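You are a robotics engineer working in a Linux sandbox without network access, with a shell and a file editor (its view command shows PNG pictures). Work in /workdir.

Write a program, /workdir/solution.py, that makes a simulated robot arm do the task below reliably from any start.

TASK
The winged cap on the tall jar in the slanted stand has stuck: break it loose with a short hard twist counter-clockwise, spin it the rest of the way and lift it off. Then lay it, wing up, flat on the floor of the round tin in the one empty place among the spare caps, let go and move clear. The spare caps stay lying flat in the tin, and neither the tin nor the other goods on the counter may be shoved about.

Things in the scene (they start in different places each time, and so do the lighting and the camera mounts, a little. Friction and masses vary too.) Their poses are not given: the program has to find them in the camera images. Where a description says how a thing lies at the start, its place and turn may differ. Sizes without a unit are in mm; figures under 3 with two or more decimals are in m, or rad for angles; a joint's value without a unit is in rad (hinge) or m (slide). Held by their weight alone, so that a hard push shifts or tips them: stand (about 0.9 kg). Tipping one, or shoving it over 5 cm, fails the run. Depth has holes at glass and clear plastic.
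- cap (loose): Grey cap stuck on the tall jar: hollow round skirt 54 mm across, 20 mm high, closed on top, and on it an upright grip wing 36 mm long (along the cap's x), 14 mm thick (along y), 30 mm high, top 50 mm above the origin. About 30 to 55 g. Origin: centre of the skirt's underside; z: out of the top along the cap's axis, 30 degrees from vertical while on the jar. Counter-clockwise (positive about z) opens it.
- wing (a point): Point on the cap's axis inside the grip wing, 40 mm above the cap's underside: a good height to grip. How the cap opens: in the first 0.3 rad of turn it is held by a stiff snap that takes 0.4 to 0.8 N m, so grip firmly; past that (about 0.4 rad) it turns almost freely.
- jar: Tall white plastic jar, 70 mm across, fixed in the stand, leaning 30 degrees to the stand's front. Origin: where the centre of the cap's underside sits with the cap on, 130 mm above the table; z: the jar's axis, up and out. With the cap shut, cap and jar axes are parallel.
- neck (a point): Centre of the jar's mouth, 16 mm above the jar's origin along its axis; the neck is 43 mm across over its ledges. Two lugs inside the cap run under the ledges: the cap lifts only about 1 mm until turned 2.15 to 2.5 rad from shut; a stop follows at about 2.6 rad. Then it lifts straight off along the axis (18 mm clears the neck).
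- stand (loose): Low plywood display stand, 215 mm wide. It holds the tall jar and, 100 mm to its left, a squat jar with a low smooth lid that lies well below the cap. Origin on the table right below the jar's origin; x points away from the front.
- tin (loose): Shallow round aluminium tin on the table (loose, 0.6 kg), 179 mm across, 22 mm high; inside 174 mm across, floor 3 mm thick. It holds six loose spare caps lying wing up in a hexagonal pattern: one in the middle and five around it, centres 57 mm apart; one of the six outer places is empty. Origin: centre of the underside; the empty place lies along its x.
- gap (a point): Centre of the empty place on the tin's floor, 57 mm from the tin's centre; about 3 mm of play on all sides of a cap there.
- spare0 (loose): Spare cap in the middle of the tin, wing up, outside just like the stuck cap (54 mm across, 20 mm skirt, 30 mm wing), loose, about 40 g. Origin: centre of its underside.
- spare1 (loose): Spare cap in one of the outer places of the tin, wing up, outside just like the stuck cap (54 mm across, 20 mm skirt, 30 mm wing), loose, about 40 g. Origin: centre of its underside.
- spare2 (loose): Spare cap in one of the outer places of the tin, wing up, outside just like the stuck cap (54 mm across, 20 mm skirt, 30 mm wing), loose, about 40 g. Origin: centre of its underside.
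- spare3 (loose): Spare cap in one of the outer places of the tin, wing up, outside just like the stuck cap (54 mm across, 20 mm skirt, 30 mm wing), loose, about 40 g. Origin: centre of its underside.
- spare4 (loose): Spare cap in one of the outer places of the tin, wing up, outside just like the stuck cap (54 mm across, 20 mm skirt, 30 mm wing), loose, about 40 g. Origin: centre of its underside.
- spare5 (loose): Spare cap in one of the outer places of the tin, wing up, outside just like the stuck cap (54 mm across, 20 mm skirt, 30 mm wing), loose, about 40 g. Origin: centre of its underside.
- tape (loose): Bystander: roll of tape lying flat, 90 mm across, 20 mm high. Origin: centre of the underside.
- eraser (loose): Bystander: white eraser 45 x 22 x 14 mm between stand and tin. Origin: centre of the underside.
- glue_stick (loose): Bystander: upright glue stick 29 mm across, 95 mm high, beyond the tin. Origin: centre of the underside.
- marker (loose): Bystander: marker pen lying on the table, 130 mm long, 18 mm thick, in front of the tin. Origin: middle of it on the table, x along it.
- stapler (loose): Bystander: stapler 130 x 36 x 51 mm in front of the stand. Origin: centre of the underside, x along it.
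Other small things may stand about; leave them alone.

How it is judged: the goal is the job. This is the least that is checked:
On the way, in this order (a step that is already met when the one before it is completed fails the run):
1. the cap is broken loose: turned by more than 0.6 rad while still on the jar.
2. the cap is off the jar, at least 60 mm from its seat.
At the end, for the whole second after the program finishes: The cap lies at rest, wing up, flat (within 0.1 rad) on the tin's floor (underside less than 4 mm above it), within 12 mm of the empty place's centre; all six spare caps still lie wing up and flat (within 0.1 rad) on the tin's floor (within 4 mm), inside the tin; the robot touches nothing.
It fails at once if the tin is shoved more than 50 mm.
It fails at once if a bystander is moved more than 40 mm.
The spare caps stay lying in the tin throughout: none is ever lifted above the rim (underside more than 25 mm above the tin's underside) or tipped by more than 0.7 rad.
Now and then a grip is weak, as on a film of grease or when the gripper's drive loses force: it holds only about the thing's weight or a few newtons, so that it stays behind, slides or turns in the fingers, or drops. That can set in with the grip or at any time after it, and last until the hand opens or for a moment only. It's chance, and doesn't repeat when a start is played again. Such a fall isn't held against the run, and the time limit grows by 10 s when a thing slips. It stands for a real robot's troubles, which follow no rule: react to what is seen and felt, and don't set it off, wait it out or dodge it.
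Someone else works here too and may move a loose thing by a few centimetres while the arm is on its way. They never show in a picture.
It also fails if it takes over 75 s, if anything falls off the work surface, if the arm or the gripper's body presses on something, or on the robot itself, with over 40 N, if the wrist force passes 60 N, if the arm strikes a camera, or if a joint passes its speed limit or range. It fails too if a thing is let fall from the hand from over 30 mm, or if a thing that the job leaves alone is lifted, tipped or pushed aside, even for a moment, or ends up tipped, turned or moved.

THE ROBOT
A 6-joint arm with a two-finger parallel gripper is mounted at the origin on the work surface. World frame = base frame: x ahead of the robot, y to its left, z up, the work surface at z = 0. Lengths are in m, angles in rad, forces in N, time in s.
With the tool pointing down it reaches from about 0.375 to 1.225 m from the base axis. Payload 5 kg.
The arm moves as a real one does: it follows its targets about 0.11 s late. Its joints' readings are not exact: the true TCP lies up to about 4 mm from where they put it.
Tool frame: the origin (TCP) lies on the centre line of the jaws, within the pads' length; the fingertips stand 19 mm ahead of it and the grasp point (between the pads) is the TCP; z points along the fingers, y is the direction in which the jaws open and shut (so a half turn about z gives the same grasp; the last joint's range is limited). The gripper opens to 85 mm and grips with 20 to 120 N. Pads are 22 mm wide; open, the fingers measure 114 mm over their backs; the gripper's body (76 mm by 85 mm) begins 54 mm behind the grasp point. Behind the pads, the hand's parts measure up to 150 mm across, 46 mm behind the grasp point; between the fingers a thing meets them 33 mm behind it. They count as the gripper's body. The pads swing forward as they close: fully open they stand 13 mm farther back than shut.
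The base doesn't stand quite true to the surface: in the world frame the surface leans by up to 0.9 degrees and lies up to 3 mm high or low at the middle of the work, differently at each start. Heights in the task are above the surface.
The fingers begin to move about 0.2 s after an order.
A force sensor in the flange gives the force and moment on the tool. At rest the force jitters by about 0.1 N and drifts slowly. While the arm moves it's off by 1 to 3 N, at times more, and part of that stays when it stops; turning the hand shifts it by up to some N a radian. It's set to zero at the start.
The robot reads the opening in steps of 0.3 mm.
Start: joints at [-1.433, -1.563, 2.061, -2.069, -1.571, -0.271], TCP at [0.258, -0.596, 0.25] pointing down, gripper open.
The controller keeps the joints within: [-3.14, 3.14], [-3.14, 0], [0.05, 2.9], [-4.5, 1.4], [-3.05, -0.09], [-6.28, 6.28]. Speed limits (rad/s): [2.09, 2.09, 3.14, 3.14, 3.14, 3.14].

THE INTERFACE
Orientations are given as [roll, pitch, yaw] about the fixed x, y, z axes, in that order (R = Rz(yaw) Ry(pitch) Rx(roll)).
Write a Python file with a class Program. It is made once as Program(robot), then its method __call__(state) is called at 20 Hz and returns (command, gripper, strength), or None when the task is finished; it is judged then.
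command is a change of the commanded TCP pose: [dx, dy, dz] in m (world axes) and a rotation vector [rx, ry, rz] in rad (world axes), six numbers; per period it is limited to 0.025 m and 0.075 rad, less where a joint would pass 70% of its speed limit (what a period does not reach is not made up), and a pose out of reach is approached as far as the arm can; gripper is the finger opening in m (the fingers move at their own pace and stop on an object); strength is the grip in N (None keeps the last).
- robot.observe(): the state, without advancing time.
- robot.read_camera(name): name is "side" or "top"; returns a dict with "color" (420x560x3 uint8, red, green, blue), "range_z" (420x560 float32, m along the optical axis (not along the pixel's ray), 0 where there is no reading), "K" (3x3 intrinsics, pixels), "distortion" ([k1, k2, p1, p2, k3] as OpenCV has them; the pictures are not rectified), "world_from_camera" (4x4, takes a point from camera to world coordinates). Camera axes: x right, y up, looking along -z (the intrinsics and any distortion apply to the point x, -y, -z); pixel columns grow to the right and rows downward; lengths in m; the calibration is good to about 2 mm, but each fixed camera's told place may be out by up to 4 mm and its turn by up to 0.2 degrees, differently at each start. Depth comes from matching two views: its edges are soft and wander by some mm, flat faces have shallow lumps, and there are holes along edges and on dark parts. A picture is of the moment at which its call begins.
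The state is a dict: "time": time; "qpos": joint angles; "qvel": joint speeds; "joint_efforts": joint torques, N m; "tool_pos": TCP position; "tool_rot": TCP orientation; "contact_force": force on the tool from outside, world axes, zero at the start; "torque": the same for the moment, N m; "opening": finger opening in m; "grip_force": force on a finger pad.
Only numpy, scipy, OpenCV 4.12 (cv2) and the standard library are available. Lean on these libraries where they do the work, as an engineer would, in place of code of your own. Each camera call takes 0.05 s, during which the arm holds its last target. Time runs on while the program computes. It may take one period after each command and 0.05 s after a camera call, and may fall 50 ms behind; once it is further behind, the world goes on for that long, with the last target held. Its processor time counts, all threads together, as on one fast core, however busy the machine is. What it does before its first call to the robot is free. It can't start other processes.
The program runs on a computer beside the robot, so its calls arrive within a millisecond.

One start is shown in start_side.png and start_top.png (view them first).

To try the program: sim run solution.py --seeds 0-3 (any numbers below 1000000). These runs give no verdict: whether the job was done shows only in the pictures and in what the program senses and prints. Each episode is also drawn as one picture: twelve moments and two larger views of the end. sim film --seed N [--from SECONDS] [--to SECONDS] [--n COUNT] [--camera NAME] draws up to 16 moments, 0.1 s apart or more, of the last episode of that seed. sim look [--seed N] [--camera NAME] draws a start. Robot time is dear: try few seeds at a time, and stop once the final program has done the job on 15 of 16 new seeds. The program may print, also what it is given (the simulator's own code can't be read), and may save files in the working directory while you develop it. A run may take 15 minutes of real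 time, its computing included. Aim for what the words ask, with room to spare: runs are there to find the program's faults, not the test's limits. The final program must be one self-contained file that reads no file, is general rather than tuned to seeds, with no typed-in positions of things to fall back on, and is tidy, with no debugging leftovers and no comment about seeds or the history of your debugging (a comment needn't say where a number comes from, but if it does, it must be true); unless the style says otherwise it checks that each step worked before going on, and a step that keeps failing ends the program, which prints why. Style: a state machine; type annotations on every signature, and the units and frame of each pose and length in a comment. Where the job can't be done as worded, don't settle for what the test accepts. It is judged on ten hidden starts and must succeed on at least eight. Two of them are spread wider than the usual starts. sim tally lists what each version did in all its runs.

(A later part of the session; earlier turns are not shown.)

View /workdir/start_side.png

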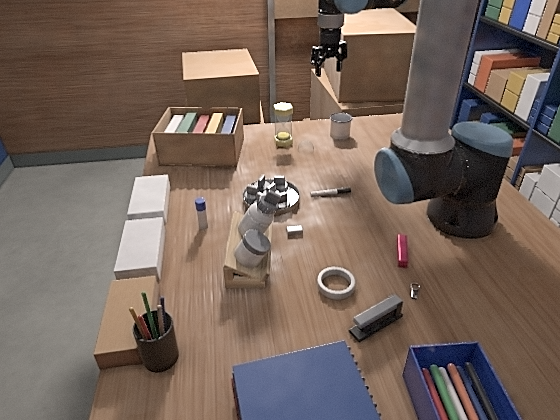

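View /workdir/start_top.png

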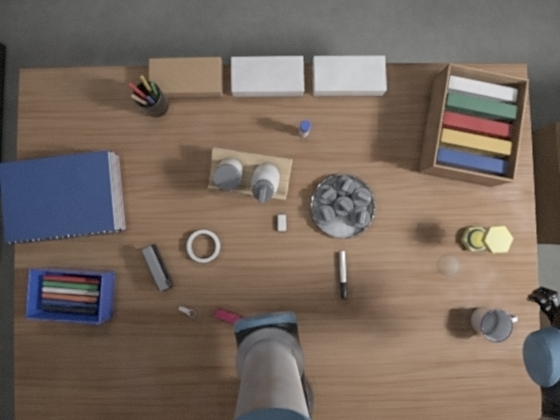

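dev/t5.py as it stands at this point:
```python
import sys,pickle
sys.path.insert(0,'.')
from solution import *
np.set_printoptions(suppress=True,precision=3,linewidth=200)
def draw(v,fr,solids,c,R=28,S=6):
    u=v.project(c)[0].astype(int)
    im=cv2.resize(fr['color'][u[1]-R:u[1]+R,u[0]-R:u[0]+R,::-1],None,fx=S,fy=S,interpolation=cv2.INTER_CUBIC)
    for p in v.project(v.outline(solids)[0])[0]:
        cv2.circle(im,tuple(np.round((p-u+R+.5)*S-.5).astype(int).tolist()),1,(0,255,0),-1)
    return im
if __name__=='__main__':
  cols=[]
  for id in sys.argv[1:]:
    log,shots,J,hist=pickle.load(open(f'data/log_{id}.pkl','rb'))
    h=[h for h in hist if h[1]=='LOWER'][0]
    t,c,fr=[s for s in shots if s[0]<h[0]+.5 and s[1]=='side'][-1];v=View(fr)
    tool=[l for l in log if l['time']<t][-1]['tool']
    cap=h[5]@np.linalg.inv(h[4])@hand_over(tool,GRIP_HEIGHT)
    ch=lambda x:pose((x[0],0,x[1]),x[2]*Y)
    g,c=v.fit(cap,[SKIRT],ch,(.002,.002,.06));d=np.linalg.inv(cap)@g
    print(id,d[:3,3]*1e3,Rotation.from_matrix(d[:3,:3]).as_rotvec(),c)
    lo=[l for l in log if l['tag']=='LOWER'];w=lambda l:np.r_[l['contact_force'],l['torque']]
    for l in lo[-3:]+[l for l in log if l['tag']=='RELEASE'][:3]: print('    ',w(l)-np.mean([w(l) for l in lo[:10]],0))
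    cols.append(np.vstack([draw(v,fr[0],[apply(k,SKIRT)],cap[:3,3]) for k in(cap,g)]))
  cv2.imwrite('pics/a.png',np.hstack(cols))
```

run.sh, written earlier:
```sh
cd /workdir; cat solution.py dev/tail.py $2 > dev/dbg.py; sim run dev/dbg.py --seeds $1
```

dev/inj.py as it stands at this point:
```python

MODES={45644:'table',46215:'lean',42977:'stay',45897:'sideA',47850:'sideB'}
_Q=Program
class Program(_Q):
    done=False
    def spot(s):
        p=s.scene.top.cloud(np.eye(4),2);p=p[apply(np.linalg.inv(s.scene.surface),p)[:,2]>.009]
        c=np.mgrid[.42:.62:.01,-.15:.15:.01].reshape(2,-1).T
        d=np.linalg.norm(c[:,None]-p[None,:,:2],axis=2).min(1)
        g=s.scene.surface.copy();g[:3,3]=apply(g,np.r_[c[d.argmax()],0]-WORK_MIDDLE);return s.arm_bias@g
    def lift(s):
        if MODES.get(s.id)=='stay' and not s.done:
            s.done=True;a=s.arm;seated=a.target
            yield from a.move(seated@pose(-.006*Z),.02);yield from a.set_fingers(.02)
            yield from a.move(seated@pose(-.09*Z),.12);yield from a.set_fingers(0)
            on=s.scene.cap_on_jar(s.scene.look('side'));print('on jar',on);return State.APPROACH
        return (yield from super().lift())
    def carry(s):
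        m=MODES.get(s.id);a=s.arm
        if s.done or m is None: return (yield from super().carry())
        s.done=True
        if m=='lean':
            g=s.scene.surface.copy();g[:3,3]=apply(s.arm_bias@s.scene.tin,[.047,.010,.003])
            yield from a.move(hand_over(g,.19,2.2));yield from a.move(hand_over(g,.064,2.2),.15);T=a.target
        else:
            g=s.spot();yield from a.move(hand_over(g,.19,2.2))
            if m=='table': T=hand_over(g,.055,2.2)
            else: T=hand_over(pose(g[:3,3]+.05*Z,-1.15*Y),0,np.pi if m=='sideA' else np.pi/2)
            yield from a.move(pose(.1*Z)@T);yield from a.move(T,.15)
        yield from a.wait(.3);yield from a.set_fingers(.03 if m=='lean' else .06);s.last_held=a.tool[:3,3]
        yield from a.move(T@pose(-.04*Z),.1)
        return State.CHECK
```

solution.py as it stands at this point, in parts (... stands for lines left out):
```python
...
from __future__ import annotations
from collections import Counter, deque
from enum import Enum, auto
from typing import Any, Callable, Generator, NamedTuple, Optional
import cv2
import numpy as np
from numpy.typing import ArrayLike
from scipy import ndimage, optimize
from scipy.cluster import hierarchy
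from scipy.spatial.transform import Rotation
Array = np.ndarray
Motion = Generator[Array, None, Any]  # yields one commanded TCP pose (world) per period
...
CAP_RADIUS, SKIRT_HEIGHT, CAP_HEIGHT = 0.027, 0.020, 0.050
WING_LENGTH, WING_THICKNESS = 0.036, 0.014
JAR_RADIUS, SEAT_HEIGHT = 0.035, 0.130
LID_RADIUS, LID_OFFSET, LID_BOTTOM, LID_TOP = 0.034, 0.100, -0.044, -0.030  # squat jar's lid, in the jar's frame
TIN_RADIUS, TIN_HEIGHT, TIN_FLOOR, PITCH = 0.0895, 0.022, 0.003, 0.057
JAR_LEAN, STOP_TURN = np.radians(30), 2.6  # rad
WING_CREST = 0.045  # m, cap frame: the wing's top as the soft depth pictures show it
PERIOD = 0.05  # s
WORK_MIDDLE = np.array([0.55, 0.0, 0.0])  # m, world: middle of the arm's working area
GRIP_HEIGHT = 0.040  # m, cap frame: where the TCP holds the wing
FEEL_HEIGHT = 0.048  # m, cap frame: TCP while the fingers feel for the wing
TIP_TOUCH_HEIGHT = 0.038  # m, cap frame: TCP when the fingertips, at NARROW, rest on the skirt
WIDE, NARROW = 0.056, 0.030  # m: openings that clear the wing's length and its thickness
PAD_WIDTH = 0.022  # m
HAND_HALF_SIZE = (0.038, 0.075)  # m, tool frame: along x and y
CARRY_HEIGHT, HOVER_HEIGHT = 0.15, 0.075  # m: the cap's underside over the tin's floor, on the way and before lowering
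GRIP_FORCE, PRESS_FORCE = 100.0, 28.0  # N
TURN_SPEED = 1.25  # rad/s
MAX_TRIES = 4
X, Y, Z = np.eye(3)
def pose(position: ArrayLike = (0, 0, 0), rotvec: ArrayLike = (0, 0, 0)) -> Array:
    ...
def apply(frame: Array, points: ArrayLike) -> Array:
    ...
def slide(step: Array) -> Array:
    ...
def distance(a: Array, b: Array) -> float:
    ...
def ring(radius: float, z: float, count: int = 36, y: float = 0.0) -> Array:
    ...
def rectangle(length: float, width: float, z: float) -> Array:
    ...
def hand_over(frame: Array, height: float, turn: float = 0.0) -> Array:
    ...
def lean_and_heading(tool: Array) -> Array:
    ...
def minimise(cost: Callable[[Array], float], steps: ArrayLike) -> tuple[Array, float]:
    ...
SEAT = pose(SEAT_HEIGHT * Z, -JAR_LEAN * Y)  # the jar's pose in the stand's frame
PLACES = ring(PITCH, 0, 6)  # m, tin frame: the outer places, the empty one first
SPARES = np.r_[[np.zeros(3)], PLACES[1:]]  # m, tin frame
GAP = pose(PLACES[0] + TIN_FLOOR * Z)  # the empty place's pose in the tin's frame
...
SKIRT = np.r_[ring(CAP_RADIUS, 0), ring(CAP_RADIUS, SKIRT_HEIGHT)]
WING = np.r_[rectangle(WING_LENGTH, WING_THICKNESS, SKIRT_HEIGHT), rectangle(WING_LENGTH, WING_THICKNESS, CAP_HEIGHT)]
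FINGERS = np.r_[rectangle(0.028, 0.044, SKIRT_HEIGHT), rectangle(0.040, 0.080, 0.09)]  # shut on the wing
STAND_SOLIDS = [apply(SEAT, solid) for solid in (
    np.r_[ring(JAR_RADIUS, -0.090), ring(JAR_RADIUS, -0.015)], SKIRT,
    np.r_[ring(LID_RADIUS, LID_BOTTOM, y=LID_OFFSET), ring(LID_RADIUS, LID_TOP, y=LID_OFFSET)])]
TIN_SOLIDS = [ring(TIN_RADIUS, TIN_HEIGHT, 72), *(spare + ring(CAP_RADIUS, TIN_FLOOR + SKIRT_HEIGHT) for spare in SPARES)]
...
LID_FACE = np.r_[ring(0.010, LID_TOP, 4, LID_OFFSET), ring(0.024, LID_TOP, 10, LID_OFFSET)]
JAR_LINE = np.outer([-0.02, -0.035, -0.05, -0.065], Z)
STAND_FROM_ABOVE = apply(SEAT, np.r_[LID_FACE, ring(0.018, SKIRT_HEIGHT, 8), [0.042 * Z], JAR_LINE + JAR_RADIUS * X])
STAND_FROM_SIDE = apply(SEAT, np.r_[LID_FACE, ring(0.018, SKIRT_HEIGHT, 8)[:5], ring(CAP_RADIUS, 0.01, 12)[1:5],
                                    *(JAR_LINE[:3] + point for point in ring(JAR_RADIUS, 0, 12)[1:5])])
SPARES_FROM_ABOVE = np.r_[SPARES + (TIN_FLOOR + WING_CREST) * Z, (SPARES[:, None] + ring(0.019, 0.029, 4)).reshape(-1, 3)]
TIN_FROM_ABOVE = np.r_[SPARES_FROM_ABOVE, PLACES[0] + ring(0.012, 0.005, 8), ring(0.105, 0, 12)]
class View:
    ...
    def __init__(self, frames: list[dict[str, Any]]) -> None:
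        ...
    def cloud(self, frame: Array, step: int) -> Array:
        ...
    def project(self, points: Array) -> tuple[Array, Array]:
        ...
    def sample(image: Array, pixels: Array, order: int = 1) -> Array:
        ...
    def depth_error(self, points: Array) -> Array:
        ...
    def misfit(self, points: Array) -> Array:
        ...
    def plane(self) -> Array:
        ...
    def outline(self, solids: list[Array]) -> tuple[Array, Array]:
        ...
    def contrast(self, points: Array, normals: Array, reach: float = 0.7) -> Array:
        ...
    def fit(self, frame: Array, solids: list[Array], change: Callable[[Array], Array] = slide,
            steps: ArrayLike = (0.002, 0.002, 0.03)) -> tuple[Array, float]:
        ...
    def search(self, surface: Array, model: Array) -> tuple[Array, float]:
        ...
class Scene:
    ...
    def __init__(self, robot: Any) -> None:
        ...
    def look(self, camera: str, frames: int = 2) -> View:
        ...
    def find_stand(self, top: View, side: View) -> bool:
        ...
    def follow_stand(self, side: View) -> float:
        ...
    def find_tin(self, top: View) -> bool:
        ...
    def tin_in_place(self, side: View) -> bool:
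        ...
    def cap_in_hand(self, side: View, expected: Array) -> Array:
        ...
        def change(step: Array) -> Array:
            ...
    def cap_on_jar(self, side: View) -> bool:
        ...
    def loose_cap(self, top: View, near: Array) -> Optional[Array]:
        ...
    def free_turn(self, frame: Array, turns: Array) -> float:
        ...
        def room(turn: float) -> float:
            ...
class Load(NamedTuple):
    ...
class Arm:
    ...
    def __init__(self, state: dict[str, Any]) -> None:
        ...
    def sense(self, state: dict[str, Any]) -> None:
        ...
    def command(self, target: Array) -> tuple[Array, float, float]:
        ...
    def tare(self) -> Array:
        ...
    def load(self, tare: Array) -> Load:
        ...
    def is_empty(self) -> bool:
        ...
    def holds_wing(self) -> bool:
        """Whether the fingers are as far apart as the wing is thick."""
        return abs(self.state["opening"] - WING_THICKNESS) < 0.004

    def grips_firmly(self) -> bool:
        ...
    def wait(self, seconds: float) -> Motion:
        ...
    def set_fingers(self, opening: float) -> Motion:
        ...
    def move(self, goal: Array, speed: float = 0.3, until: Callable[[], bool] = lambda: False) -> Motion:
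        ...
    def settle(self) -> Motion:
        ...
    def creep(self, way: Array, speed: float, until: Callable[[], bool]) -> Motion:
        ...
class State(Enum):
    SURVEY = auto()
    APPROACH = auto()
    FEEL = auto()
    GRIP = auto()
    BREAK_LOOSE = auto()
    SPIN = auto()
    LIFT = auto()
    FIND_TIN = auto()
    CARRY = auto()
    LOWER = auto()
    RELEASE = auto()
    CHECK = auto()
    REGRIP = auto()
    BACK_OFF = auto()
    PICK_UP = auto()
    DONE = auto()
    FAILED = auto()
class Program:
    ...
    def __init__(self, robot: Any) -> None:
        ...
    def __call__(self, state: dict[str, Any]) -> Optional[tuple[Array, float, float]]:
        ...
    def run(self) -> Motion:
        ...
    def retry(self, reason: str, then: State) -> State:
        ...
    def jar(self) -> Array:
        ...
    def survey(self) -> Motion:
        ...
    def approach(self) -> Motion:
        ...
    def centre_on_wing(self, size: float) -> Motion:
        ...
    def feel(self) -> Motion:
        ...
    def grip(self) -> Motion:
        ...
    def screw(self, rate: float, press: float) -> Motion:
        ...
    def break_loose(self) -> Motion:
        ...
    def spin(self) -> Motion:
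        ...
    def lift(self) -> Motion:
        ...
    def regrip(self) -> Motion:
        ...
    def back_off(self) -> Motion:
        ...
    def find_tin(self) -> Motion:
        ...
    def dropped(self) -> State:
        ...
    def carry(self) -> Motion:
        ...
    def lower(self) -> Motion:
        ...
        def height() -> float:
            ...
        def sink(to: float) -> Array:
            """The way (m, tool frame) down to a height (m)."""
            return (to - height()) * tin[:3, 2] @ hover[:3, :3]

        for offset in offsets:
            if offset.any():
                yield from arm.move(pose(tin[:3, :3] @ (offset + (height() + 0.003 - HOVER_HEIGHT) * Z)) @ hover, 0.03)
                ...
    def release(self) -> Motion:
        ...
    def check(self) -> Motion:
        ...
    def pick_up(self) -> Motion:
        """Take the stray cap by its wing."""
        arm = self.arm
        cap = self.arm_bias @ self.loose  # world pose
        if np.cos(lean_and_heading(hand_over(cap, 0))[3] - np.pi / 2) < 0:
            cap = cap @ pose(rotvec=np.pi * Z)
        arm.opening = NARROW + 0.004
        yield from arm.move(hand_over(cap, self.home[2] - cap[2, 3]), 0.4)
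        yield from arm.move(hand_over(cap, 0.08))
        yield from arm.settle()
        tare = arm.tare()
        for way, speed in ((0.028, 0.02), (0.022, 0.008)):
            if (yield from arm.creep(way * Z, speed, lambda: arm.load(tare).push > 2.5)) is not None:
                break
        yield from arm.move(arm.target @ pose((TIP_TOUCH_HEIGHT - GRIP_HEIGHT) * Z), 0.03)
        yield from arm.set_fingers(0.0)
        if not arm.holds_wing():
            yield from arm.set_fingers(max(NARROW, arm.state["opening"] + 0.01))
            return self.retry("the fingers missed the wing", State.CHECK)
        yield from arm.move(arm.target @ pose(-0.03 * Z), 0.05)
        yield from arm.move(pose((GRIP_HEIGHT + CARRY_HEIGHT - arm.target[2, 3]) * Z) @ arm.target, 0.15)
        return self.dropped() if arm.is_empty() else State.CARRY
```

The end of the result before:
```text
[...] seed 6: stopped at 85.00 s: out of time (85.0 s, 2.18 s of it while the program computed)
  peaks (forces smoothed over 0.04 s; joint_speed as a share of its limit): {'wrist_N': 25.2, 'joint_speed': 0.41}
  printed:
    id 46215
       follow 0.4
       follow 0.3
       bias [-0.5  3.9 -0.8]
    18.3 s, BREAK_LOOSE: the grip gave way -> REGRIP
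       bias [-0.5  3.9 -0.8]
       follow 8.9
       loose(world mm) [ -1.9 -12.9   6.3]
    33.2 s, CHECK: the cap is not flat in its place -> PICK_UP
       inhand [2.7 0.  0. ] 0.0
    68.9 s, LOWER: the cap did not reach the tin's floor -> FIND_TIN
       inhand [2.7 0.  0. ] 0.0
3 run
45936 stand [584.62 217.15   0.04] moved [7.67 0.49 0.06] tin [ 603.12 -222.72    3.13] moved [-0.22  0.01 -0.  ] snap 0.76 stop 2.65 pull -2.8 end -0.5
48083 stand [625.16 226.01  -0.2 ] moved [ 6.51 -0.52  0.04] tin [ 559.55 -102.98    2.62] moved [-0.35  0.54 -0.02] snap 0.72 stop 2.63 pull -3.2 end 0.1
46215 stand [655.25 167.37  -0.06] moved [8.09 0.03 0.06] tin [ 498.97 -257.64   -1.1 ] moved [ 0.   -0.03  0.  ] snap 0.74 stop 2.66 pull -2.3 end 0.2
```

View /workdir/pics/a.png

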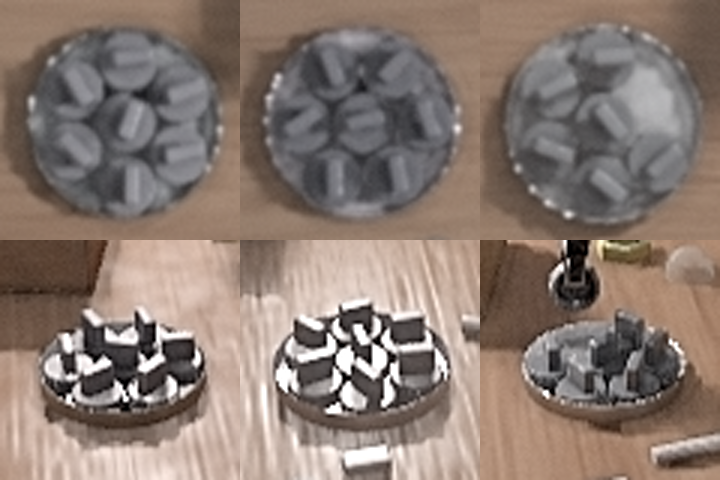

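```bash
cd /workdir; python3 - <<'E'
import sys,pickle
sys.path.insert(0,'.');sys.path.insert(0,'dev')
from solution import *
from t5 import draw
log,shots,J,hist=pickle.load(open(f'data/log_46215.pkl','rb'))
ims=[];tin=hist[-1][3]
for t,c,fr in shots:
    if t<30: continue
    v=View(fr);print(t,c)
    tool=[l for l in log if l['time']<t][-1]['tool']
    if c=='side' and t>35:
        cap=hist[-1][5]@np.linalg.inv(hist[-1][4])@hand_over(tool,GRIP_HEIGHT);ims.append(draw(v,fr[0],[apply(cap,SKIRT)],cap[:3,3],35,6))
    else: ims.append(draw(v,fr[0],[apply(tin,s) for s in TIN_SOLIDS],tin[:3,3],35,6))
ims+=[ims[0]*0]*(8-len(ims))
cv2.imwrite('pics/a.png',np.vstack([np.hstack(ims[:4]),np.hstack(ims[4:8])]))
np.set_printoptions(suppress=True,precision=1)
for l in [l for l in log if l['tag']=='PICK_UP'][-90::4]: print(round(l['time'],1),l['tool_pos']*1e3,l['contact_force'],l['opening'])
z=[l['tool_pos'] for l in log if l['tag']=='LOWER']
for i in range(1,len(z)-1):
    if z[i][2]==min(k[2] for k in z[max(0,i-12):i+12]): print(z[i]*1e3)
E
```

View /workdir/pics/a.png

```text
33.4333 top
33.5333 side
42.075 side
43.3833 side
71.1417 top
73.8917 side
75.2167 side
36.7 [ 523.5 -317.4   87.9] [  0.8 -11.3   0.6] 0.034
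36.9 [ 523.4 -317.4   83.9] [  0.9 -10.6  -0.1] 0.034
37.1 [ 523.4 -317.4   79.9] [  0.3 -11.3   1.1] 0.034
37.3 [ 523.3 -317.4   75.9] [  0.6 -11.    0.1] 0.034
37.5 [ 523.3 -317.4   71.9] [  0.6 -11.6   0.7] 0.034
37.7 [ 523.3 -317.4   67.9] [  0.5 -10.6   0.8] 0.034
37.9 [ 523.2 -317.4   63.9] [  1.2 -10.8   0.3] 0.034
38.1 [ 523.2 -317.4   61.7] [  0.9 -10.8   0.4] 0.034
38.3 [ 523.2 -317.4   60.1] [  1.3 -10.9   0.3] 0.034
38.5 [ 523.2 -317.4   58.5] [  0.7 -10.5   0.7] 0.034
38.7 [ 523.2 -317.4   56.9] [  1.  -10.6   0.5] 0.034
38.9 [ 523.3 -317.6   55.4] [ 0.  -9.9  7.2] 0.034
39.1 [ 523.2 -317.5   56. ] [  0.4 -10.2   0.3] 0.034
39.3 [ 523.2 -317.5   57.3] [  0.7 -10.9   0.1] 0.034
39.5 [ 523.3 -317.6   57.6] [ -0.2 -10.2   6.6] 0.017408
39.7 [ 523.1 -317.4   59. ] [  0.6 -11.   -1.6] 0.017136
39.9 [ 523.2 -317.4   66.8] [  0.2 -10.6  -1.1] 0.017136
40.1 [ 523.3 -317.4   75.4] [  1.4 -10.5  -0.6] 0.017136
40.3 [ 523.4 -317.4   83.9] [  0.8 -10.7  -0.3] 0.017136
40.5 [ 523.3 -317.3   93.2] [  0.6 -11.   -2.4] 0.017136
40.7 [ 523.4 -317.4  117.5] [  0.6 -11.3   0.6] 0.017136
40.9 [ 523.5 -317.5  144.9] [  1.9 -10.6   0.1] 0.017136
41.1 [ 523.5 -317.5  172.2] [  1.  -10.3  -1.3] 0.017136
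[ 528.3 -305.1   57.7]
[ 526.3 -301.3   58.1]
[ 524.1 -304.7   58.1]
[ 530.3 -301.5   58. ]
[ 530.2 -308.7   57.4]
[ 526.1 -308.4   57.6]
[ 532.4 -305.4   57.4]
[ 524.4 -297.7   58.3]
[ 520.1 -304.5   58.1]
[ 524.  -311.8   57.4]
[ 531.9 -312.1   57.3]
[ 536.3 -305.5   57.4]
[ 532.4 -298.1   58.2]
```

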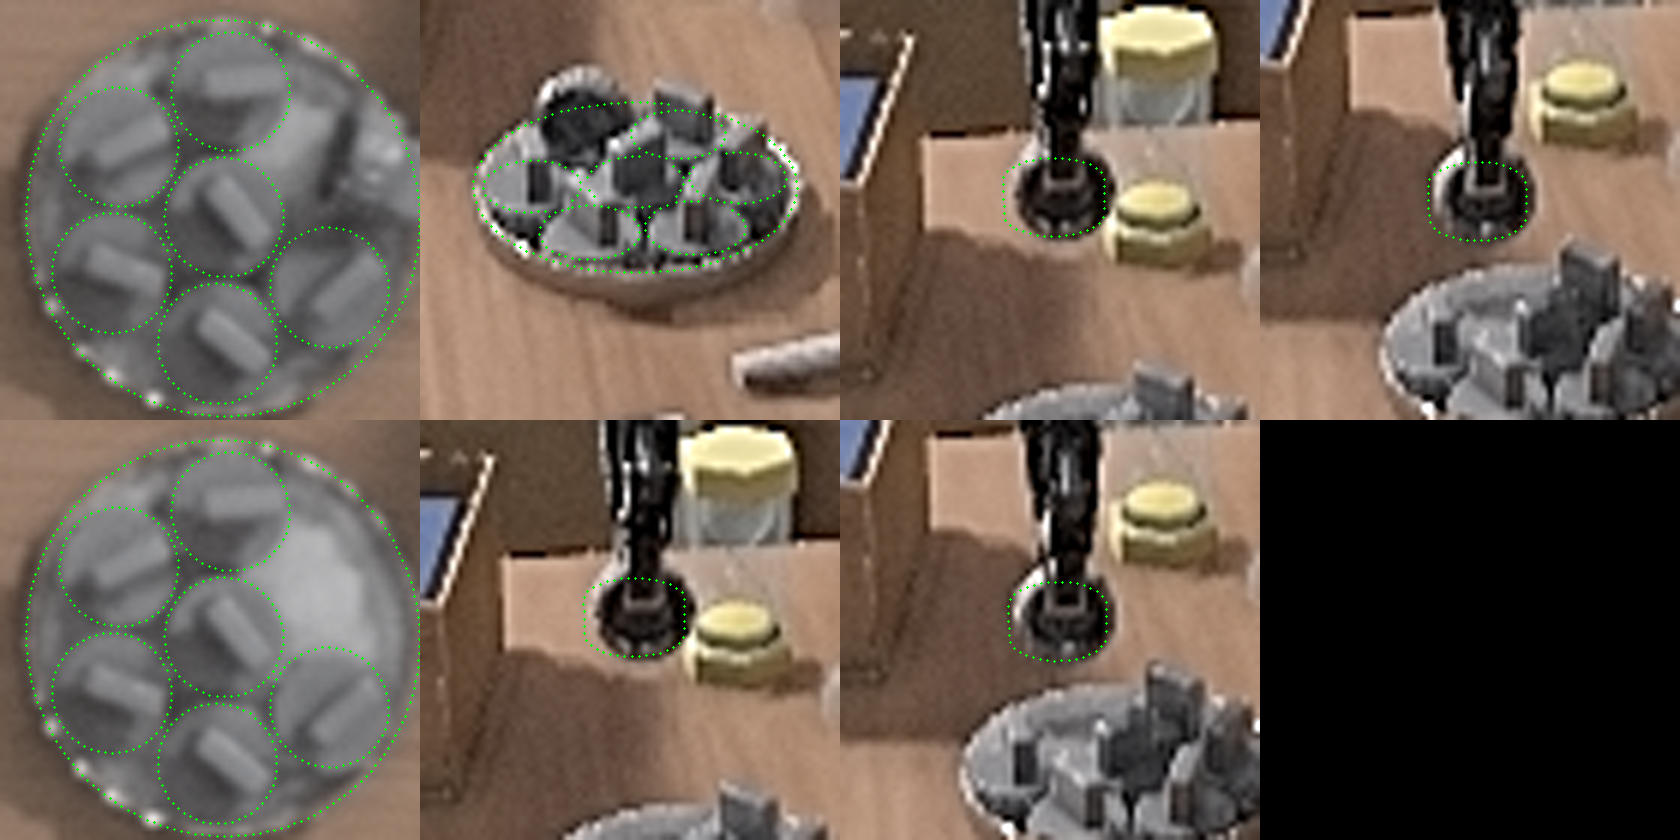

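```bash
cd /workdir; python3 - <<'E'
s=open('solution.py').read()
def rep(a,b):
    global s
    assert s.count(a)==1,(a,s.count(a)); s=s.replace(a,b)
rep('''        """Whether the fingers are as far apart as the wing is thick."""
        return abs(self.state["opening"] - WING_THICKNESS) < 0.004''','''        """Whether the fingers are as far apart as the wing is thick, less the give of the pads."""
        return -0.004 < self.state["opening"] - WING_THICKNESS < 0.0015''')
rep("(height() + 0.003 - HOVER_HEIGHT)","(height() - HOVER_HEIGHT)")
rep('''            return self.retry("the fingers missed the wing", State.CHECK)''','''            return self.retry("no wing between the fingers: the cap may lie on its side", State.CHECK)''')
open('solution.py','w').write(s)
E
sed -i "s/MODES={.*/MODES={45644:'lean'}/; s/\[.047,.010,.003\]/[.050,.003,.003]/; s/hand_over(g,.064,2.2)/hand_over(g,.0625,2.2)/" dev/inj.py; sh dev/run.sh 5 dev/inj.py | grep -v drawn; python3 dev/res.py 45644; cat solution.py
```

View /workdir/pics/a.png

```text
seed 5: ran (52.16 s, 1.76 s of it while the program computed)
  peaks (forces smoothed over 0.04 s; joint_speed as a share of its limit): {'wrist_N': 26.59, 'joint_speed': 0.41}
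  printed:
    id 45644
       follow 0.3
       follow 0.5
       bias [-1.   2.7 -1.6]
       follow 5.1
       loose(world mm) [-4.1 -3.4  5.5]
    31.5 s, CHECK: the cap is not flat in its place -> PICK_UP
       inhand [ -3.   0. -15.] 0.0
       follow 0.1
       loose(world mm) [-2.1  1.1 -1.5]
    The cap lies in the empty place.
    APPROACH@0.2 FEEL@7.6 GRIP@17.2 BREAK_LOOSE@18.1 SPIN@19.3 LIFT@22.1 CARRY@24.1 CHECK@28.6 PICK_UP@31.5 CARRY@39.1 LOWER@41.5 RELEASE@46.3 CHECK@47.4 DONE@50.4
1 run
45644 stand [588.83 220.66  -0.12] moved [ 6.4  -0.44  0.05] tin [ 550.71 -107.25   -2.37] moved [-0.5   0.44  0.02] snap 0.70 stop 2.65 pull -2.5 end 0.0
"""Twist the stuck cap off the tall jar and lay it in the empty place of the tin.

Things are found in the depth pictures, and their poses refined on the edges of the colour pictures. The fingers
then feel for the wing, which centres the hand on the jar's axis and tells how far the top camera and the arm
disagree; the same correction is used at the tin.

Lengths are in m, angles in rad. A pose is a 4x4 matrix taking points from a thing's own frame to the frame named.
"""
from __future__ import annotations

from collections import Counter, deque
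from enum import Enum, auto
from typing import Any, Callable, Generator, NamedTuple, Optional

import cv2
import numpy as np
from numpy.typing import ArrayLike
from scipy import ndimage, optimize
from scipy.cluster import hierarchy
from scipy.spatial.transform import Rotation

Array = np.ndarray
Motion = Generator[Array, None, Any]  # yields one commanded TCP pose (world) per period

# Sizes of things, m.
CAP_RADIUS, SKIRT_HEIGHT, CAP_HEIGHT = 0.027, 0.020, 0.050
WING_LENGTH, WING_THICKNESS = 0.036, 0.014
JAR_RADIUS, SEAT_HEIGHT = 0.035, 0.130
LID_RADIUS, LID_OFFSET, LID_BOTTOM, LID_TOP = 0.034, 0.100, -0.044, -0.030  # squat jar's lid, in the jar's frame
TIN_RADIUS, TIN_HEIGHT, TIN_FLOOR, PITCH = 0.0895, 0.022, 0.003, 0.057
JAR_LEAN, STOP_TURN = np.radians(30), 2.6  # rad

WING_CREST = 0.045  # m, cap frame: the wing's top as the soft depth pictures show it

PERIOD = 0.05  # s
WORK_MIDDLE = np.array([0.55, 0.0, 0.0])  # m, world: middle of the arm's working area
GRIP_HEIGHT = 0.040  # m, cap frame: where the TCP holds the wing
FEEL_HEIGHT = 0.048  # m, cap frame: TCP while the fingers feel for the wing
TIP_TOUCH_HEIGHT = 0.038  # m, cap frame: TCP when the fingertips, at NARROW, rest on the skirt
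WIDE, NARROW = 0.056, 0.030  # m: openings that clear the wing's length and its thickness
PAD_WIDTH = 0.022  # m
HAND_HALF_SIZE = (0.038, 0.075)  # m, tool frame: along x and y
CARRY_HEIGHT, HOVER_HEIGHT = 0.15, 0.075  # m: the cap's underside over the tin's floor, on the way and before lowering
GRIP_FORCE, PRESS_FORCE = 100.0, 28.0  # N
TURN_SPEED = 1.25  # rad/s
MAX_TRIES = 4
X, Y, Z = np.eye(3)


# ---------------------------------------------------------------- geometry

def pose(position: ArrayLike = (0, 0, 0), rotvec: ArrayLike = (0, 0, 0)) -> Array:
    """Pose from a position (m) and a rotation vector (rad), both in the parent frame."""
    result = np.eye(4)
    result[:3, :3] = cv2.Rodrigues(np.asarray(rotvec, float))[0]
    result[:3, 3] = position
    return result


def apply(frame: Array, points: ArrayLike) -> Array:
    """Points (m) given in `frame`, expressed in that frame's parent."""
    return np.asarray(points) @ frame[:3, :3].T + frame[:3, 3]


def slide(step: Array) -> Array:
    """Pose change from (x, y in m, yaw in rad), in the thing's own frame."""
    return pose((step[0], step[1], 0), step[2] * Z)


def distance(a: Array, b: Array) -> float:
    """Distance (m) between the origins of two poses in the same frame."""
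    return float(np.linalg.norm(a[:3, 3] - b[:3, 3]))


def ring(radius: float, z: float, count: int = 36, y: float = 0.0) -> Array:
    """Points (m) of a level circle around (0, y, z) in a thing's own frame."""
    angle = np.arange(count) * 2 * np.pi / count
    return np.c_[radius * np.cos(angle), y + radius * np.sin(angle), np.full(count, z)]


def rectangle(length: float, width: float, z: float) -> Array:
    """Corners (m) of a level rectangle around (0, 0, z) in a thing's own frame."""
    return np.array([[1, 1, 1], [-1, 1, 1], [-1, -1, 1], [1, -1, 1]]) * [length / 2, width / 2, z]


def hand_over(frame: Array, height: float, turn: float = 0.0) -> Array:
    """TCP pose (world) pointing down the z axis of `frame` (world), `height` (m) up it, turned about it (rad)."""
    return frame @ pose(height * Z, turn * Z) @ pose(rotvec=np.pi * X)


def lean_and_heading(tool: Array) -> Array:
    """A TCP orientation (world) as its lean from pointing down (rotation vector) and its heading, rad.

    The heading lies in one fixed turn, so that interpolating it never winds up the last joint.
    """
    upright = Rotation.from_matrix(tool[:3, :3] * [1, -1, -1])
    _, _, z, w = upright.as_quat()
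    heading = (2 * np.arctan2(z, w) + 2.4) % (2 * np.pi) - 2.4
    return np.r_[(upright * Rotation.from_rotvec(-heading * Z)).as_rotvec(), heading]


def minimise(cost: Callable[[Array], float], steps: ArrayLike) -> tuple[Array, float]:
    """Local minimum of `cost` near zero, and its value; `steps` gives each variable's scale."""
    steps = np.asarray(steps, float)
    simplex = np.r_[np.zeros((1, len(steps))), np.eye(len(steps))]
    best = optimize.minimize(lambda x: cost(x * steps), simplex[0], method="Nelder-Mead",
                             options={"initial_simplex": simplex, "xatol": 0.04, "fatol": 1.0})
    return best.x * steps, best.fun


# ---------------------------------------------------------------- models

SEAT = pose(SEAT_HEIGHT * Z, -JAR_LEAN * Y)  # the jar's pose in the stand's frame
PLACES = ring(PITCH, 0, 6)  # m, tin frame: the outer places, the empty one first
SPARES = np.r_[[np.zeros(3)], PLACES[1:]]  # m, tin frame
GAP = pose(PLACES[0] + TIN_FLOOR * Z)  # the empty place's pose in the tin's frame

# Convex solids as vertex lists (m), listed back to front: cap frame, stand frame, tin frame.
SKIRT = np.r_[ring(CAP_RADIUS, 0), ring(CAP_RADIUS, SKIRT_HEIGHT)]
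WING = np.r_[rectangle(WING_LENGTH, WING_THICKNESS, SKIRT_HEIGHT), rectangle(WING_LENGTH, WING_THICKNESS, CAP_HEIGHT)]
FINGERS = np.r_[rectangle(0.028, 0.044, SKIRT_HEIGHT), rectangle(0.040, 0.080, 0.09)]  # shut on the wing
STAND_SOLIDS = [apply(SEAT, solid) for solid in (
    np.r_[ring(JAR_RADIUS, -0.090), ring(JAR_RADIUS, -0.015)], SKIRT,
    np.r_[ring(LID_RADIUS, LID_BOTTOM, y=LID_OFFSET), ring(LID_RADIUS, LID_TOP, y=LID_OFFSET)])]
TIN_SOLIDS = [ring(TIN_RADIUS, TIN_HEIGHT, 72), *(spare + ring(CAP_RADIUS, TIN_FLOOR + SKIRT_HEIGHT) for spare in SPARES)]

# Points (m) on the surfaces that the depth pictures show: stand frame, tin frame.
LID_FACE = np.r_[ring(0.010, LID_TOP, 4, LID_OFFSET), ring(0.024, LID_TOP, 10, LID_OFFSET)]
JAR_LINE = np.outer([-0.02, -0.035, -0.05, -0.065], Z)
STAND_FROM_ABOVE = apply(SEAT, np.r_[LID_FACE, ring(0.018, SKIRT_HEIGHT, 8), [0.042 * Z], JAR_LINE + JAR_RADIUS * X])
STAND_FROM_SIDE = apply(SEAT, np.r_[LID_FACE, ring(0.018, SKIRT_HEIGHT, 8)[:5], ring(CAP_RADIUS, 0.01, 12)[1:5],
                                    *(JAR_LINE[:3] + point for point in ring(JAR_RADIUS, 0, 12)[1:5])])
SPARES_FROM_ABOVE = np.r_[SPARES + (TIN_FLOOR + WING_CREST) * Z, (SPARES[:, None] + ring(0.019, 0.029, 4)).reshape(-1, 3)]
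TIN_FROM_ABOVE = np.r_[SPARES_FROM_ABOVE, PLACES[0] + ring(0.012, 0.005, 8), ring(0.105, 0, 12)]


# ---------------------------------------------------------------- seeing

class View:
    """One camera's picture, averaged over several frames."""

    def __init__(self, frames: list[dict[str, Any]]) -> None:
        self.intrinsics, self.distortion = frames[0]["K"], frames[0]["distortion"]
        self.camera = frames[0]["world_from_camera"] @ np.diag([1.0, -1.0, -1.0, 1.0])  # world pose, OpenCV axes
        ranges = np.array([frame["range_z"] for frame in frames])
        hits = (ranges > 0).sum(axis=0)
        self.depth = np.where(hits > 0, ranges.sum(axis=0) / np.maximum(hits, 1), np.nan)  # m, along the optical axis
        log = np.log(np.mean([frame["color"] for frame in frames], axis=0, dtype=np.float32) + 20)
        self.brightness, self.warmth = log.mean(axis=2), 2 * (log[..., 0] - log[..., 2])

    def cloud(self, frame: Array, step: int) -> Array:
        """Points (m, in `frame`, a world pose) of every `step`-th pixel that shows the working area."""
        rows, columns = np.nonzero(np.isfinite(self.depth[::step, ::step]))
        pixels = np.c_[columns, rows] * float(step)
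        rays = cv2.undistortPoints(pixels[:, None], self.intrinsics, self.distortion)[:, 0]
        depth = self.depth[rows * step, columns * step]
        points = apply(self.camera, np.c_[rays * depth[:, None], depth])
        return apply(np.linalg.inv(frame), points[np.linalg.norm(points - WORK_MIDDLE, axis=1) < 0.55])

    def project(self, points: Array) -> tuple[Array, Array]:
        """Pixels and depths (m) of world points (m); the lenses' distortion is radial."""
        local = (points - self.camera[:3, 3]) @ self.camera[:3, :3]
        flat = local[..., :2] / local[..., 2:]
        r2 = (flat**2).sum(axis=-1, keepdims=True)
        k1, k2, _, _, k3 = self.distortion
        flat = flat * (1 + r2 * (k1 + r2 * (k2 + r2 * k3)))
        return flat * np.diag(self.intrinsics)[:2] + self.intrinsics[:2, 2], local[..., 2]

    @staticmethod
    def sample(image: Array, pixels: Array, order: int = 1) -> Array:
        """Values of a one-channel image at pixel positions."""
        return ndimage.map_coordinates(image, [pixels[..., 1], pixels[..., 0]], order=order, mode="nearest")

    def depth_error(self, points: Array) -> Array:
        """How far (m) the surface seen lies behind each world point (m); NaN in holes."""
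        pixels, depth = self.project(points)
        return self.sample(self.depth, pixels, order=0) - depth

    def misfit(self, points: Array) -> Array:
        """Mean depth error (m) over the last axis of world points (m), with outliers and holes capped."""
        return np.fmin(np.abs(self.depth_error(points)), 0.025).mean(axis=-1)

    def plane(self) -> Array:
        """The work surface in the world frame: slopes along x and y, and height (m) at WORK_MIDDLE."""
        points = self.cloud(pose(WORK_MIDDLE), 5)
        points = points[np.abs(points[:, 2]) < 0.025]
        design = np.c_[points[:, :2], np.ones(len(points))]
        return optimize.least_squares(lambda p: design @ p - points[:, 2], np.zeros(3), lambda p: design,
                                      loss="cauchy", f_scale=0.002).x

    def outline(self, solids: list[Array]) -> tuple[Array, Array]:
        """Visible outline of convex solids (m, world, back to front): world points (m) and normals in the picture."""
        found, hulls = [], []
        for solid in reversed(solids):
            pixels = self.project(solid)[0].astype(np.float32)
            order = cv2.convexHull(pixels, returnPoints=False)[:, 0]
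            loop = np.r_[order, order[0]]
            sides = np.diff(pixels[loop], axis=0)
            arc = np.r_[0, np.cumsum(np.linalg.norm(sides, axis=1))]
            stations = np.arange(0.5, arc[-1], 1.2)
            points = np.transpose([np.interp(stations, arc, axis) for axis in solid[loop].T])
            normals = sides[np.searchsorted(arc, stations) - 1, ::-1] * [1, -1]
            visible = [all(cv2.pointPolygonTest(hull, pixel, True) < -1 for hull in hulls)
                       for pixel in self.project(points)[0].tolist()]
            found.append(np.c_[points, normals / np.linalg.norm(normals, axis=1, keepdims=True)][visible])
            hulls.append(pixels[order])
        table = np.concatenate(found)
        return table[:, :3], table[:, 3:]

    def contrast(self, points: Array, normals: Array, reach: float = 0.7) -> Array:
        """Contrast (0 to 1) across an outline at each of its world points (m), `reach` pixels to either side."""
        pixels = self.project(points)[0]
        both = np.stack([pixels + reach * normals, pixels - reach * normals])
        step = np.hypot(*(np.subtract(*self.sample(image, both)) for image in (self.brightness, self.warmth)))
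        return step / (step + 0.4)

    def fit(self, frame: Array, solids: list[Array], change: Callable[[Array], Array] = slide,
            steps: ArrayLike = (0.002, 0.002, 0.03)) -> tuple[Array, float]:
        """Shift `frame` (world pose) until its `solids` (m, own frame) lie on the picture's edges; also the contrast."""
        for reach in (1.6, 0.7):
            points, normals = self.outline([apply(frame, solid) for solid in solids])
            local = apply(np.linalg.inv(frame), points)
            step, cost = minimise(lambda x: -self.contrast(apply(frame @ change(x), local), normals, reach).mean(),
                                  np.multiply(steps, reach))
            frame = frame @ change(step)
        return frame, -cost

    def search(self, surface: Array, model: Array) -> tuple[Array, float]:
        """World pose of the thing on `surface` (world pose) whose `model` (m) fits the depths best, and the misfit (m).

        The model's first point is tried at every spot of its height, at every yaw.
        """
        spots = self.cloud(surface, 2)
        spots = spots[np.abs(spots[:, 2] - model[0, 2]) < 0.010]
        if not len(spots):
            return surface, np.inf
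        trials = []
        for yaw in np.arange(30) * np.pi / 15:
            turned = apply(pose(rotvec=yaw * Z), model)
            origins = (spots - turned[0]) * [1, 1, 0]
            costs = self.misfit(apply(surface, origins[:, None] + turned))
            trials.append((costs.min(), yaw, origins[costs.argmin()]))
        _, yaw, origin = min(trials, key=lambda trial: trial[0])
        rough = surface @ pose(origin, yaw * Z)
        step, cost = minimise(lambda x: self.misfit(apply(rough @ slide(x), model)), (0.005, 0.005, 0.08))
        return rough @ slide(step), cost


class Scene:
    """What the cameras tell of the counter. All poses are in the world frame as the top camera sees it."""

    def __init__(self, robot: Any) -> None:
        self.robot = robot
        self.depth_scale = {"top": 1.0, "side": 1.0}
        self.top, self.side = self.look("top"), self.look("side")  # the counter as it was at the start
        planes = np.array([self.top.plane(), self.side.plane()])
        slope = planes[:, :2].mean(axis=0)
        height = planes[:, 2] @ [0.12, 0.3]  # m: drawn towards zero, as the depths are less sure than the base's height
        self.surface = pose(WORK_MIDDLE + height * Z, (slope[1], -slope[0], 0))
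        for name, view, plane in zip(("top", "side"), (self.top, self.side), planes):
            self.depth_scale[name] = 1 + (plane[2] - height) / view.camera[2, 3]
< truncated lines 279-579 >
...ts cap is not to be seen", State.SURVEY)
        if not scene.find_tin(scene.top):
            return self.retry("the tin is not to be seen", State.SURVEY)
        return State.APPROACH

    def approach(self) -> Motion:
        """Go to the jar, make sure where it stands, and put the open fingers over the two ends of the wing."""
        arm, scene = self.arm, self.scene
        arm.opening = WIDE
        across = self.turn - np.pi / 2
        if distance(arm.target, self.jar()) > 0.2:
            yield from arm.move(hand_over(self.jar(), 0.15, across))
        yield from arm.move(hand_over(self.jar(), 0.11, across), 0.15)
        yield from arm.settle()
        if scene.follow_stand(scene.look("side")) > 0.01:
            yield from arm.move(hand_over(self.jar(), 0.11, across), 0.15)
        yield from arm.move(hand_over(self.jar(), 0.08, across), 0.1)
        yield from arm.wait(0.15)
        if scene.follow_stand(scene.look("side")) > 0.005:
            return self.retry("the stand has moved", State.APPROACH)
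        tare = arm.tare()
        bump = yield from arm.creep((0.08 - FEEL_HEIGHT) * Z, 0.025,
                                    lambda: arm.load(tare).bend > 0.3 or arm.load(tare).push > 4)
        if bump is not None:
            return self.retry("the fingers bumped into something", State.BACK_OFF)
        return State.FEEL

    def centre_on_wing(self, size: float) -> Motion:
        """Touch the wing with each finger and stop midway; False unless it is about `size` (m) across."""
        arm = self.arm
        start, play = arm.target, arm.opening - size  # m: how far the hand can go between the two touches
        yield from arm.wait(0.25)
        tare = arm.tare()
        touches = []  # m, along the tool's y from the start
        for way in (1.3 * play * Y, -0.014 * Y):
            touch = yield from arm.creep(way, 0.010, lambda: arm.load(tare).bend > 0.08)
            if touch is None:
                return False
            touches.append(apply(np.linalg.inv(start), touch[:3, 3])[1])
            onward = touches[0] - play + 0.004 if len(touches) == 1 else np.mean(touches)
            yield from arm.move(start @ pose(onward * Y), 0.04)
            yield from arm.wait(0.15)
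        return abs(touches[0] - touches[1] - play) < 0.009

    def feel(self) -> Motion:
        """Find the cap by touch: the wing's ends, its faces, then the top of the skirt."""
        arm = self.arm
        if not (yield from self.centre_on_wing(WING_LENGTH)):
            return self.retry("the wing's ends were not felt", State.BACK_OFF)
        yield from arm.move(arm.target @ pose(rotvec=-np.pi / 2 * Z))
        yield from arm.set_fingers(NARROW)
        if not (yield from self.centre_on_wing(WING_THICKNESS)):
            return self.retry("the wing's faces were not felt", State.BACK_OFF)
        tare = arm.tare()
        if (yield from arm.creep(0.022 * Z, 0.008, lambda: arm.load(tare).push > 2.5)) is None:
            return self.retry("the skirt was not felt", State.BACK_OFF)
        self.seat = self.scene.stand @ SEAT
        error = apply(arm.target, TIP_TOUCH_HEIGHT * Z) - self.seat[:3, 3]  # m, world
        self.seat[:3, 3] += error
        if not self.gripped:  # once loose, the cap has play on the neck
            self.arm_bias = pose(error)
        return State.GRIP

    def grip(self) -> Motion:
        """Close the fingers on the wing."""
        arm = self.arm
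        yield from arm.move(hand_over(self.seat, GRIP_HEIGHT, self.turn), 0.03)
        yield from arm.wait(0.3)
        self.free_air = arm.tare()
        yield from arm.set_fingers(0.0)
        self.gripped = True
        if arm.is_empty():
            return self.retry("the fingers missed the wing", State.BACK_OFF)
        if not arm.grips_firmly():
            return self.retry("the grip is not firm", State.REGRIP)
        return State.BREAK_LOOSE if self.turn < 0.6 else State.SPIN

    def screw(self, rate: float, press: float) -> Motion:
        """One period of opening the cap at `rate` (rad/s) while pressing it on the jar with `press` (N)."""
        feed = np.clip(1.6e-5 * (press - self.arm.load(self.free_air).push), -0.0005, 0.0004)  # m, straight down
        self.turn += rate * PERIOD
        yield pose(-feed * Z) @ self.arm.target @ pose(rotvec=-rate * PERIOD * Z)

    def break_loose(self) -> Motion:
        """Press the stand on the table, so that it cannot turn along, and twist the cap through its snap."""
        arm = self.arm
        for _ in range(20):
            yield from self.screw(0.0, PRESS_FORCE)
            if arm.load(self.free_air).push > 0.75 * PRESS_FORCE or not arm.grips_firmly():
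                break
        while self.turn < 0.8 and arm.grips_firmly():
            yield from self.screw(1.3, PRESS_FORCE)
        for _ in range(6):
            yield from self.screw(0.0, 0.0)
        if not arm.grips_firmly():
            return self.retry("the grip gave way", State.REGRIP)
        if arm.load(self.free_air).twist > 0.4:
            self.turn = 0.0
            return self.retry("the cap is still stuck", State.BACK_OFF)
        return State.SPIN

    def spin(self) -> Motion:
        """Turn the loose cap until its stop is felt, then a little back so that the lugs do not rub on it."""
        arm = self.arm
        while self.turn < STOP_TURN - 0.25 and arm.grips_firmly() and arm.load(self.free_air).twist < 0.6:
            yield from self.screw(1.2, 3.0)
        tare = arm.tare()
        while self.turn < STOP_TURN + 0.45 and arm.grips_firmly() and arm.load(tare).twist < 0.15:
            yield from self.screw(0.3, 3.0)
        if not arm.grips_firmly():
            return self.retry("the grip gave way", State.REGRIP)
        for _ in range(2):
            yield from self.screw(-1.2, 3.0)
        yield from arm.wait(0.2)
        return State.LIFT

    def lift(self) -> Motion:
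        """Draw the cap off along the jar's axis, unless the jar comes along or the grip fails."""
        arm = self.arm
        seated = arm.target
        halt = yield from arm.creep(-0.022 * Z, 0.02,
                                    lambda: arm.load(self.free_air).push < -5.5 or not arm.grips_firmly())
        if halt is not None:
            back = apply(np.linalg.inv(arm.target), seated[:3, 3])  # m, tool frame
            yield from arm.creep(back, 0.015, lambda: arm.load(self.free_air).push > 5)
            if arm.grips_firmly():
                return self.retry("the cap does not come off", State.SPIN)
            return self.retry("the grip gave way", State.REGRIP)
        yield from arm.move(seated @ pose(-0.09 * Z), 0.12)
        yield from arm.wait(0.15)
        self.lookout = arm.target
        if arm.is_empty():
            self.last_held = arm.tool[:3, 3]
            on_jar = self.scene.cap_on_jar(self.scene.look("side"))
            return self.retry("the cap slid out of the fingers", State.APPROACH if on_jar else State.CHECK)
        return State.FIND_TIN

    def regrip(self) -> Motion:
        """Open the fingers where they are, for a fresh grip on the cap."""
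        arm = self.arm
        yield from arm.wait(0.15)
        self.turn -= np.arctan(max(arm.state["opening"] - WING_THICKNESS, 0) / PAD_WIDTH)  # a wing askew parts the pads
        if self.turn < 0.25:  # the snap pulls the cap shut again
            self.turn = 0.0
        yield from arm.set_fingers(NARROW + 0.008)
        return State.GRIP

    def back_off(self) -> Motion:
        """Open the fingers and back away from the jar, to start afresh."""
        yield from self.arm.set_fingers(WIDE)
        height = apply(np.linalg.inv(self.jar()), self.arm.target[:3, 3])[2]  # m, jar frame
        yield from self.arm.move(self.arm.target @ pose((height - 0.11) * Z), 0.12)
        if self.gripped and not self.scene.cap_on_jar(self.scene.look("side")):
            self.last_held = self.arm.tool[:3, 3]
            return self.retry("the cap is no longer on the jar", State.CHECK)
        return State.APPROACH

    def find_tin(self) -> Motion:
        """Look where the tin stands now."""
        arm, scene = self.arm, self.scene
        if distance(arm.target, self.lookout) > 0.001:
            yield from arm.move(self.lookout)
            yield from arm.wait(0.2)
        before = scene.tin
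        if not scene.find_tin(scene.look("top")):
            return self.retry("the tin is not to be seen", State.FIND_TIN)
        self.tin_confirmed = self.failures[State.CARRY] > 0 and distance(before @ GAP, scene.tin @ GAP) < 0.003
        return State.CARRY

    def dropped(self) -> State:
        """Note where the cap left the hand, and go and look for it."""
        self.last_held = self.arm.tool[:3, 3]
        return self.retry("the cap has dropped", State.CHECK)

    def carry(self) -> Motion:
        """Bring the cap upright over the empty place, allowing for how it sits in the fingers."""
        arm, scene = self.arm, self.scene
        gap = scene.surface.copy()
        gap[:3, 3] = (self.arm_bias @ scene.tin @ GAP)[:3, 3]
        # At a turn of pi the wing lies broadside to the side camera, which can then see it slide or tilt.
        turn = scene.free_turn(gap, np.pi + np.array([0, -0.3, 0.3, -0.6, 0.6, -0.9, -1.2, -1.5, -1.8, -2.1]))
        high = hand_over(gap, GRIP_HEIGHT + CARRY_HEIGHT, turn)
        if (yield from arm.move(high, until=arm.is_empty)):
            return self.dropped()
        yield from arm.settle()
        expected = np.linalg.inv(self.arm_bias) @ hand_over(arm.tool, GRIP_HEIGHT)
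        shift = np.linalg.inv(expected) @ scene.cap_in_hand(scene.look("side"), expected)  # cap frame
        self.slack = max(0.0, -shift[2, 3])
        hover = gap @ pose(HOVER_HEIGHT * Z, turn * Z)  # the cap's pose, world
        yield from arm.move(hand_over(hover @ np.linalg.inv(shift), GRIP_HEIGHT), 0.15, arm.is_empty)
        yield from arm.wait(0.2)
        if arm.is_empty():
            return self.dropped()
        if not self.tin_confirmed and not scene.tin_in_place(scene.look("side")):
            yield from arm.move(high, 0.15)
            return self.retry("the tin has moved", State.FIND_TIN)
        return State.LOWER

    def lower(self) -> Motion:
        """Lower the cap to the tin's floor; if it lands on the rim or a neighbour, try a little to the side."""
        arm = self.arm
        hover = arm.target
        tin = self.scene.tin
        offsets = np.r_[[np.zeros(3)], -ring(0.004, 0, 6)[[0, 1, 5, 3, 2, 4]], -ring(0.008, 0, 6)]  # m, tin frame

        def height() -> float:
            """Of the cap's underside over the floor, m."""
            return HOVER_HEIGHT - (hover[:3, 3] - arm.target[:3, 3]) @ tin[:3, 2]

        def sink(to: float) -> Array:
            """The way (m, tool frame) down to a height (m)."""
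            return (to - height()) * tin[:3, 2] @ hover[:3, :3]

        for offset in offsets:
            if offset.any():
                yield from arm.move(pose(tin[:3, :3] @ (offset + (height() - HOVER_HEIGHT) * Z)) @ hover, 0.03)
                yield from arm.wait(0.25)
            tare = arm.tare()
            touch = None
            for level, speed in ((0.027, 0.03), (0.015, 0.008), (0.007, 0.02), (-0.010 - self.slack, 0.006)):
                if touch is None and height() > level:
                    touch = yield from arm.creep(sink(level), speed, lambda: arm.load(tare).push > 3 or arm.is_empty())
            if arm.is_empty():
                return self.dropped()
            if touch is None or height() > 0.035:
                break
            if height() < 0.011:
                return State.RELEASE
            yield from arm.move(arm.target @ pose(sink(height() + 0.003)), 0.03)
        yield from arm.move(pose((CARRY_HEIGHT - height()) * Z) @ arm.target, 0.12)
        return self.retry("the cap did not reach the tin's floor", State.FIND_TIN)

    def release(self) -> Motion:
        """Let go and rise clear of the wings."""
        arm = self.arm
        self.last_held, self.set_down = arm.tool[:3, 3], True
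        yield from arm.set_fingers(NARROW)
        if arm.state["opening"] < NARROW - 0.004:
            return self.retry("the fingers did not open", State.RELEASE)
        yield from arm.move(arm.target @ pose(-0.04 * Z), 0.08)
        return State.CHECK

    def check(self) -> Motion:
        """Move clear and look where the cap lies: in its place, or somewhere to be fetched from."""
        arm, scene = self.arm, self.scene
        yield from arm.move(pose(max(0.0, self.home[2] - arm.target[2, 3]) * Z) @ arm.target)
        yield from arm.move(hand_over(pose(self.home), 0, np.pi / 2), 0.4)
        yield from arm.wait(0.2)
        top, side = scene.look("top", 4), scene.look("side")
        scene.follow_stand(side)
        if scene.cap_on_jar(side):
            return self.retry("the cap is back on the jar", State.APPROACH)
        if top.misfit(apply(scene.tin, SPARES_FROM_ABOVE)) > 0.009 and not scene.find_tin(top):
            return self.retry("the spare caps are not to be seen in the tin", State.CHECK)
        cap = scene.loose_cap(top, self.last_held)
        if cap is None:
            return self.retry("the cap is not to be seen", State.CHECK)
        error = apply(np.linalg.inv(scene.tin @ GAP), cap[:3, 3])  # m, tin frame
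        # The depths alone barely tell a leaning cap from a flat one, so a cap that fell in is laid down afresh.
        if self.set_down and np.linalg.norm(error[:2]) < 0.010 and error[2] < 0.004:
            print("The cap lies in the empty place.")
            return State.DONE
        self.loose, self.set_down = cap, False
        return self.retry("the cap is not flat in its place", State.PICK_UP)

    def pick_up(self) -> Motion:
        """Take the stray cap by its wing."""
        arm = self.arm
        cap = self.arm_bias @ self.loose  # world pose
        if np.cos(lean_and_heading(hand_over(cap, 0))[3] - np.pi / 2) < 0:
            cap = cap @ pose(rotvec=np.pi * Z)
        arm.opening = NARROW + 0.004
        yield from arm.move(hand_over(cap, self.home[2] - cap[2, 3]), 0.4)
        yield from arm.move(hand_over(cap, 0.08))
        yield from arm.settle()
        tare = arm.tare()
        for way, speed in ((0.028, 0.02), (0.022, 0.008)):
            if (yield from arm.creep(way * Z, speed, lambda: arm.load(tare).push > 2.5)) is not None:
                break
        yield from arm.move(arm.target @ pose((TIP_TOUCH_HEIGHT - GRIP_HEIGHT) * Z), 0.03)
        yield from arm.set_fingers(0.0)
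        if not arm.holds_wing():
            yield from arm.set_fingers(max(NARROW, arm.state["opening"] + 0.01))
            return self.retry("no wing between the fingers: the cap may lie on its side", State.CHECK)
        yield from arm.move(arm.target @ pose(-0.03 * Z), 0.05)
        yield from arm.move(pose((GRIP_HEIGHT + CARRY_HEIGHT - arm.target[2, 3]) * Z) @ arm.target, 0.15)
        return self.dropped() if arm.is_empty() else State.CARRY
```

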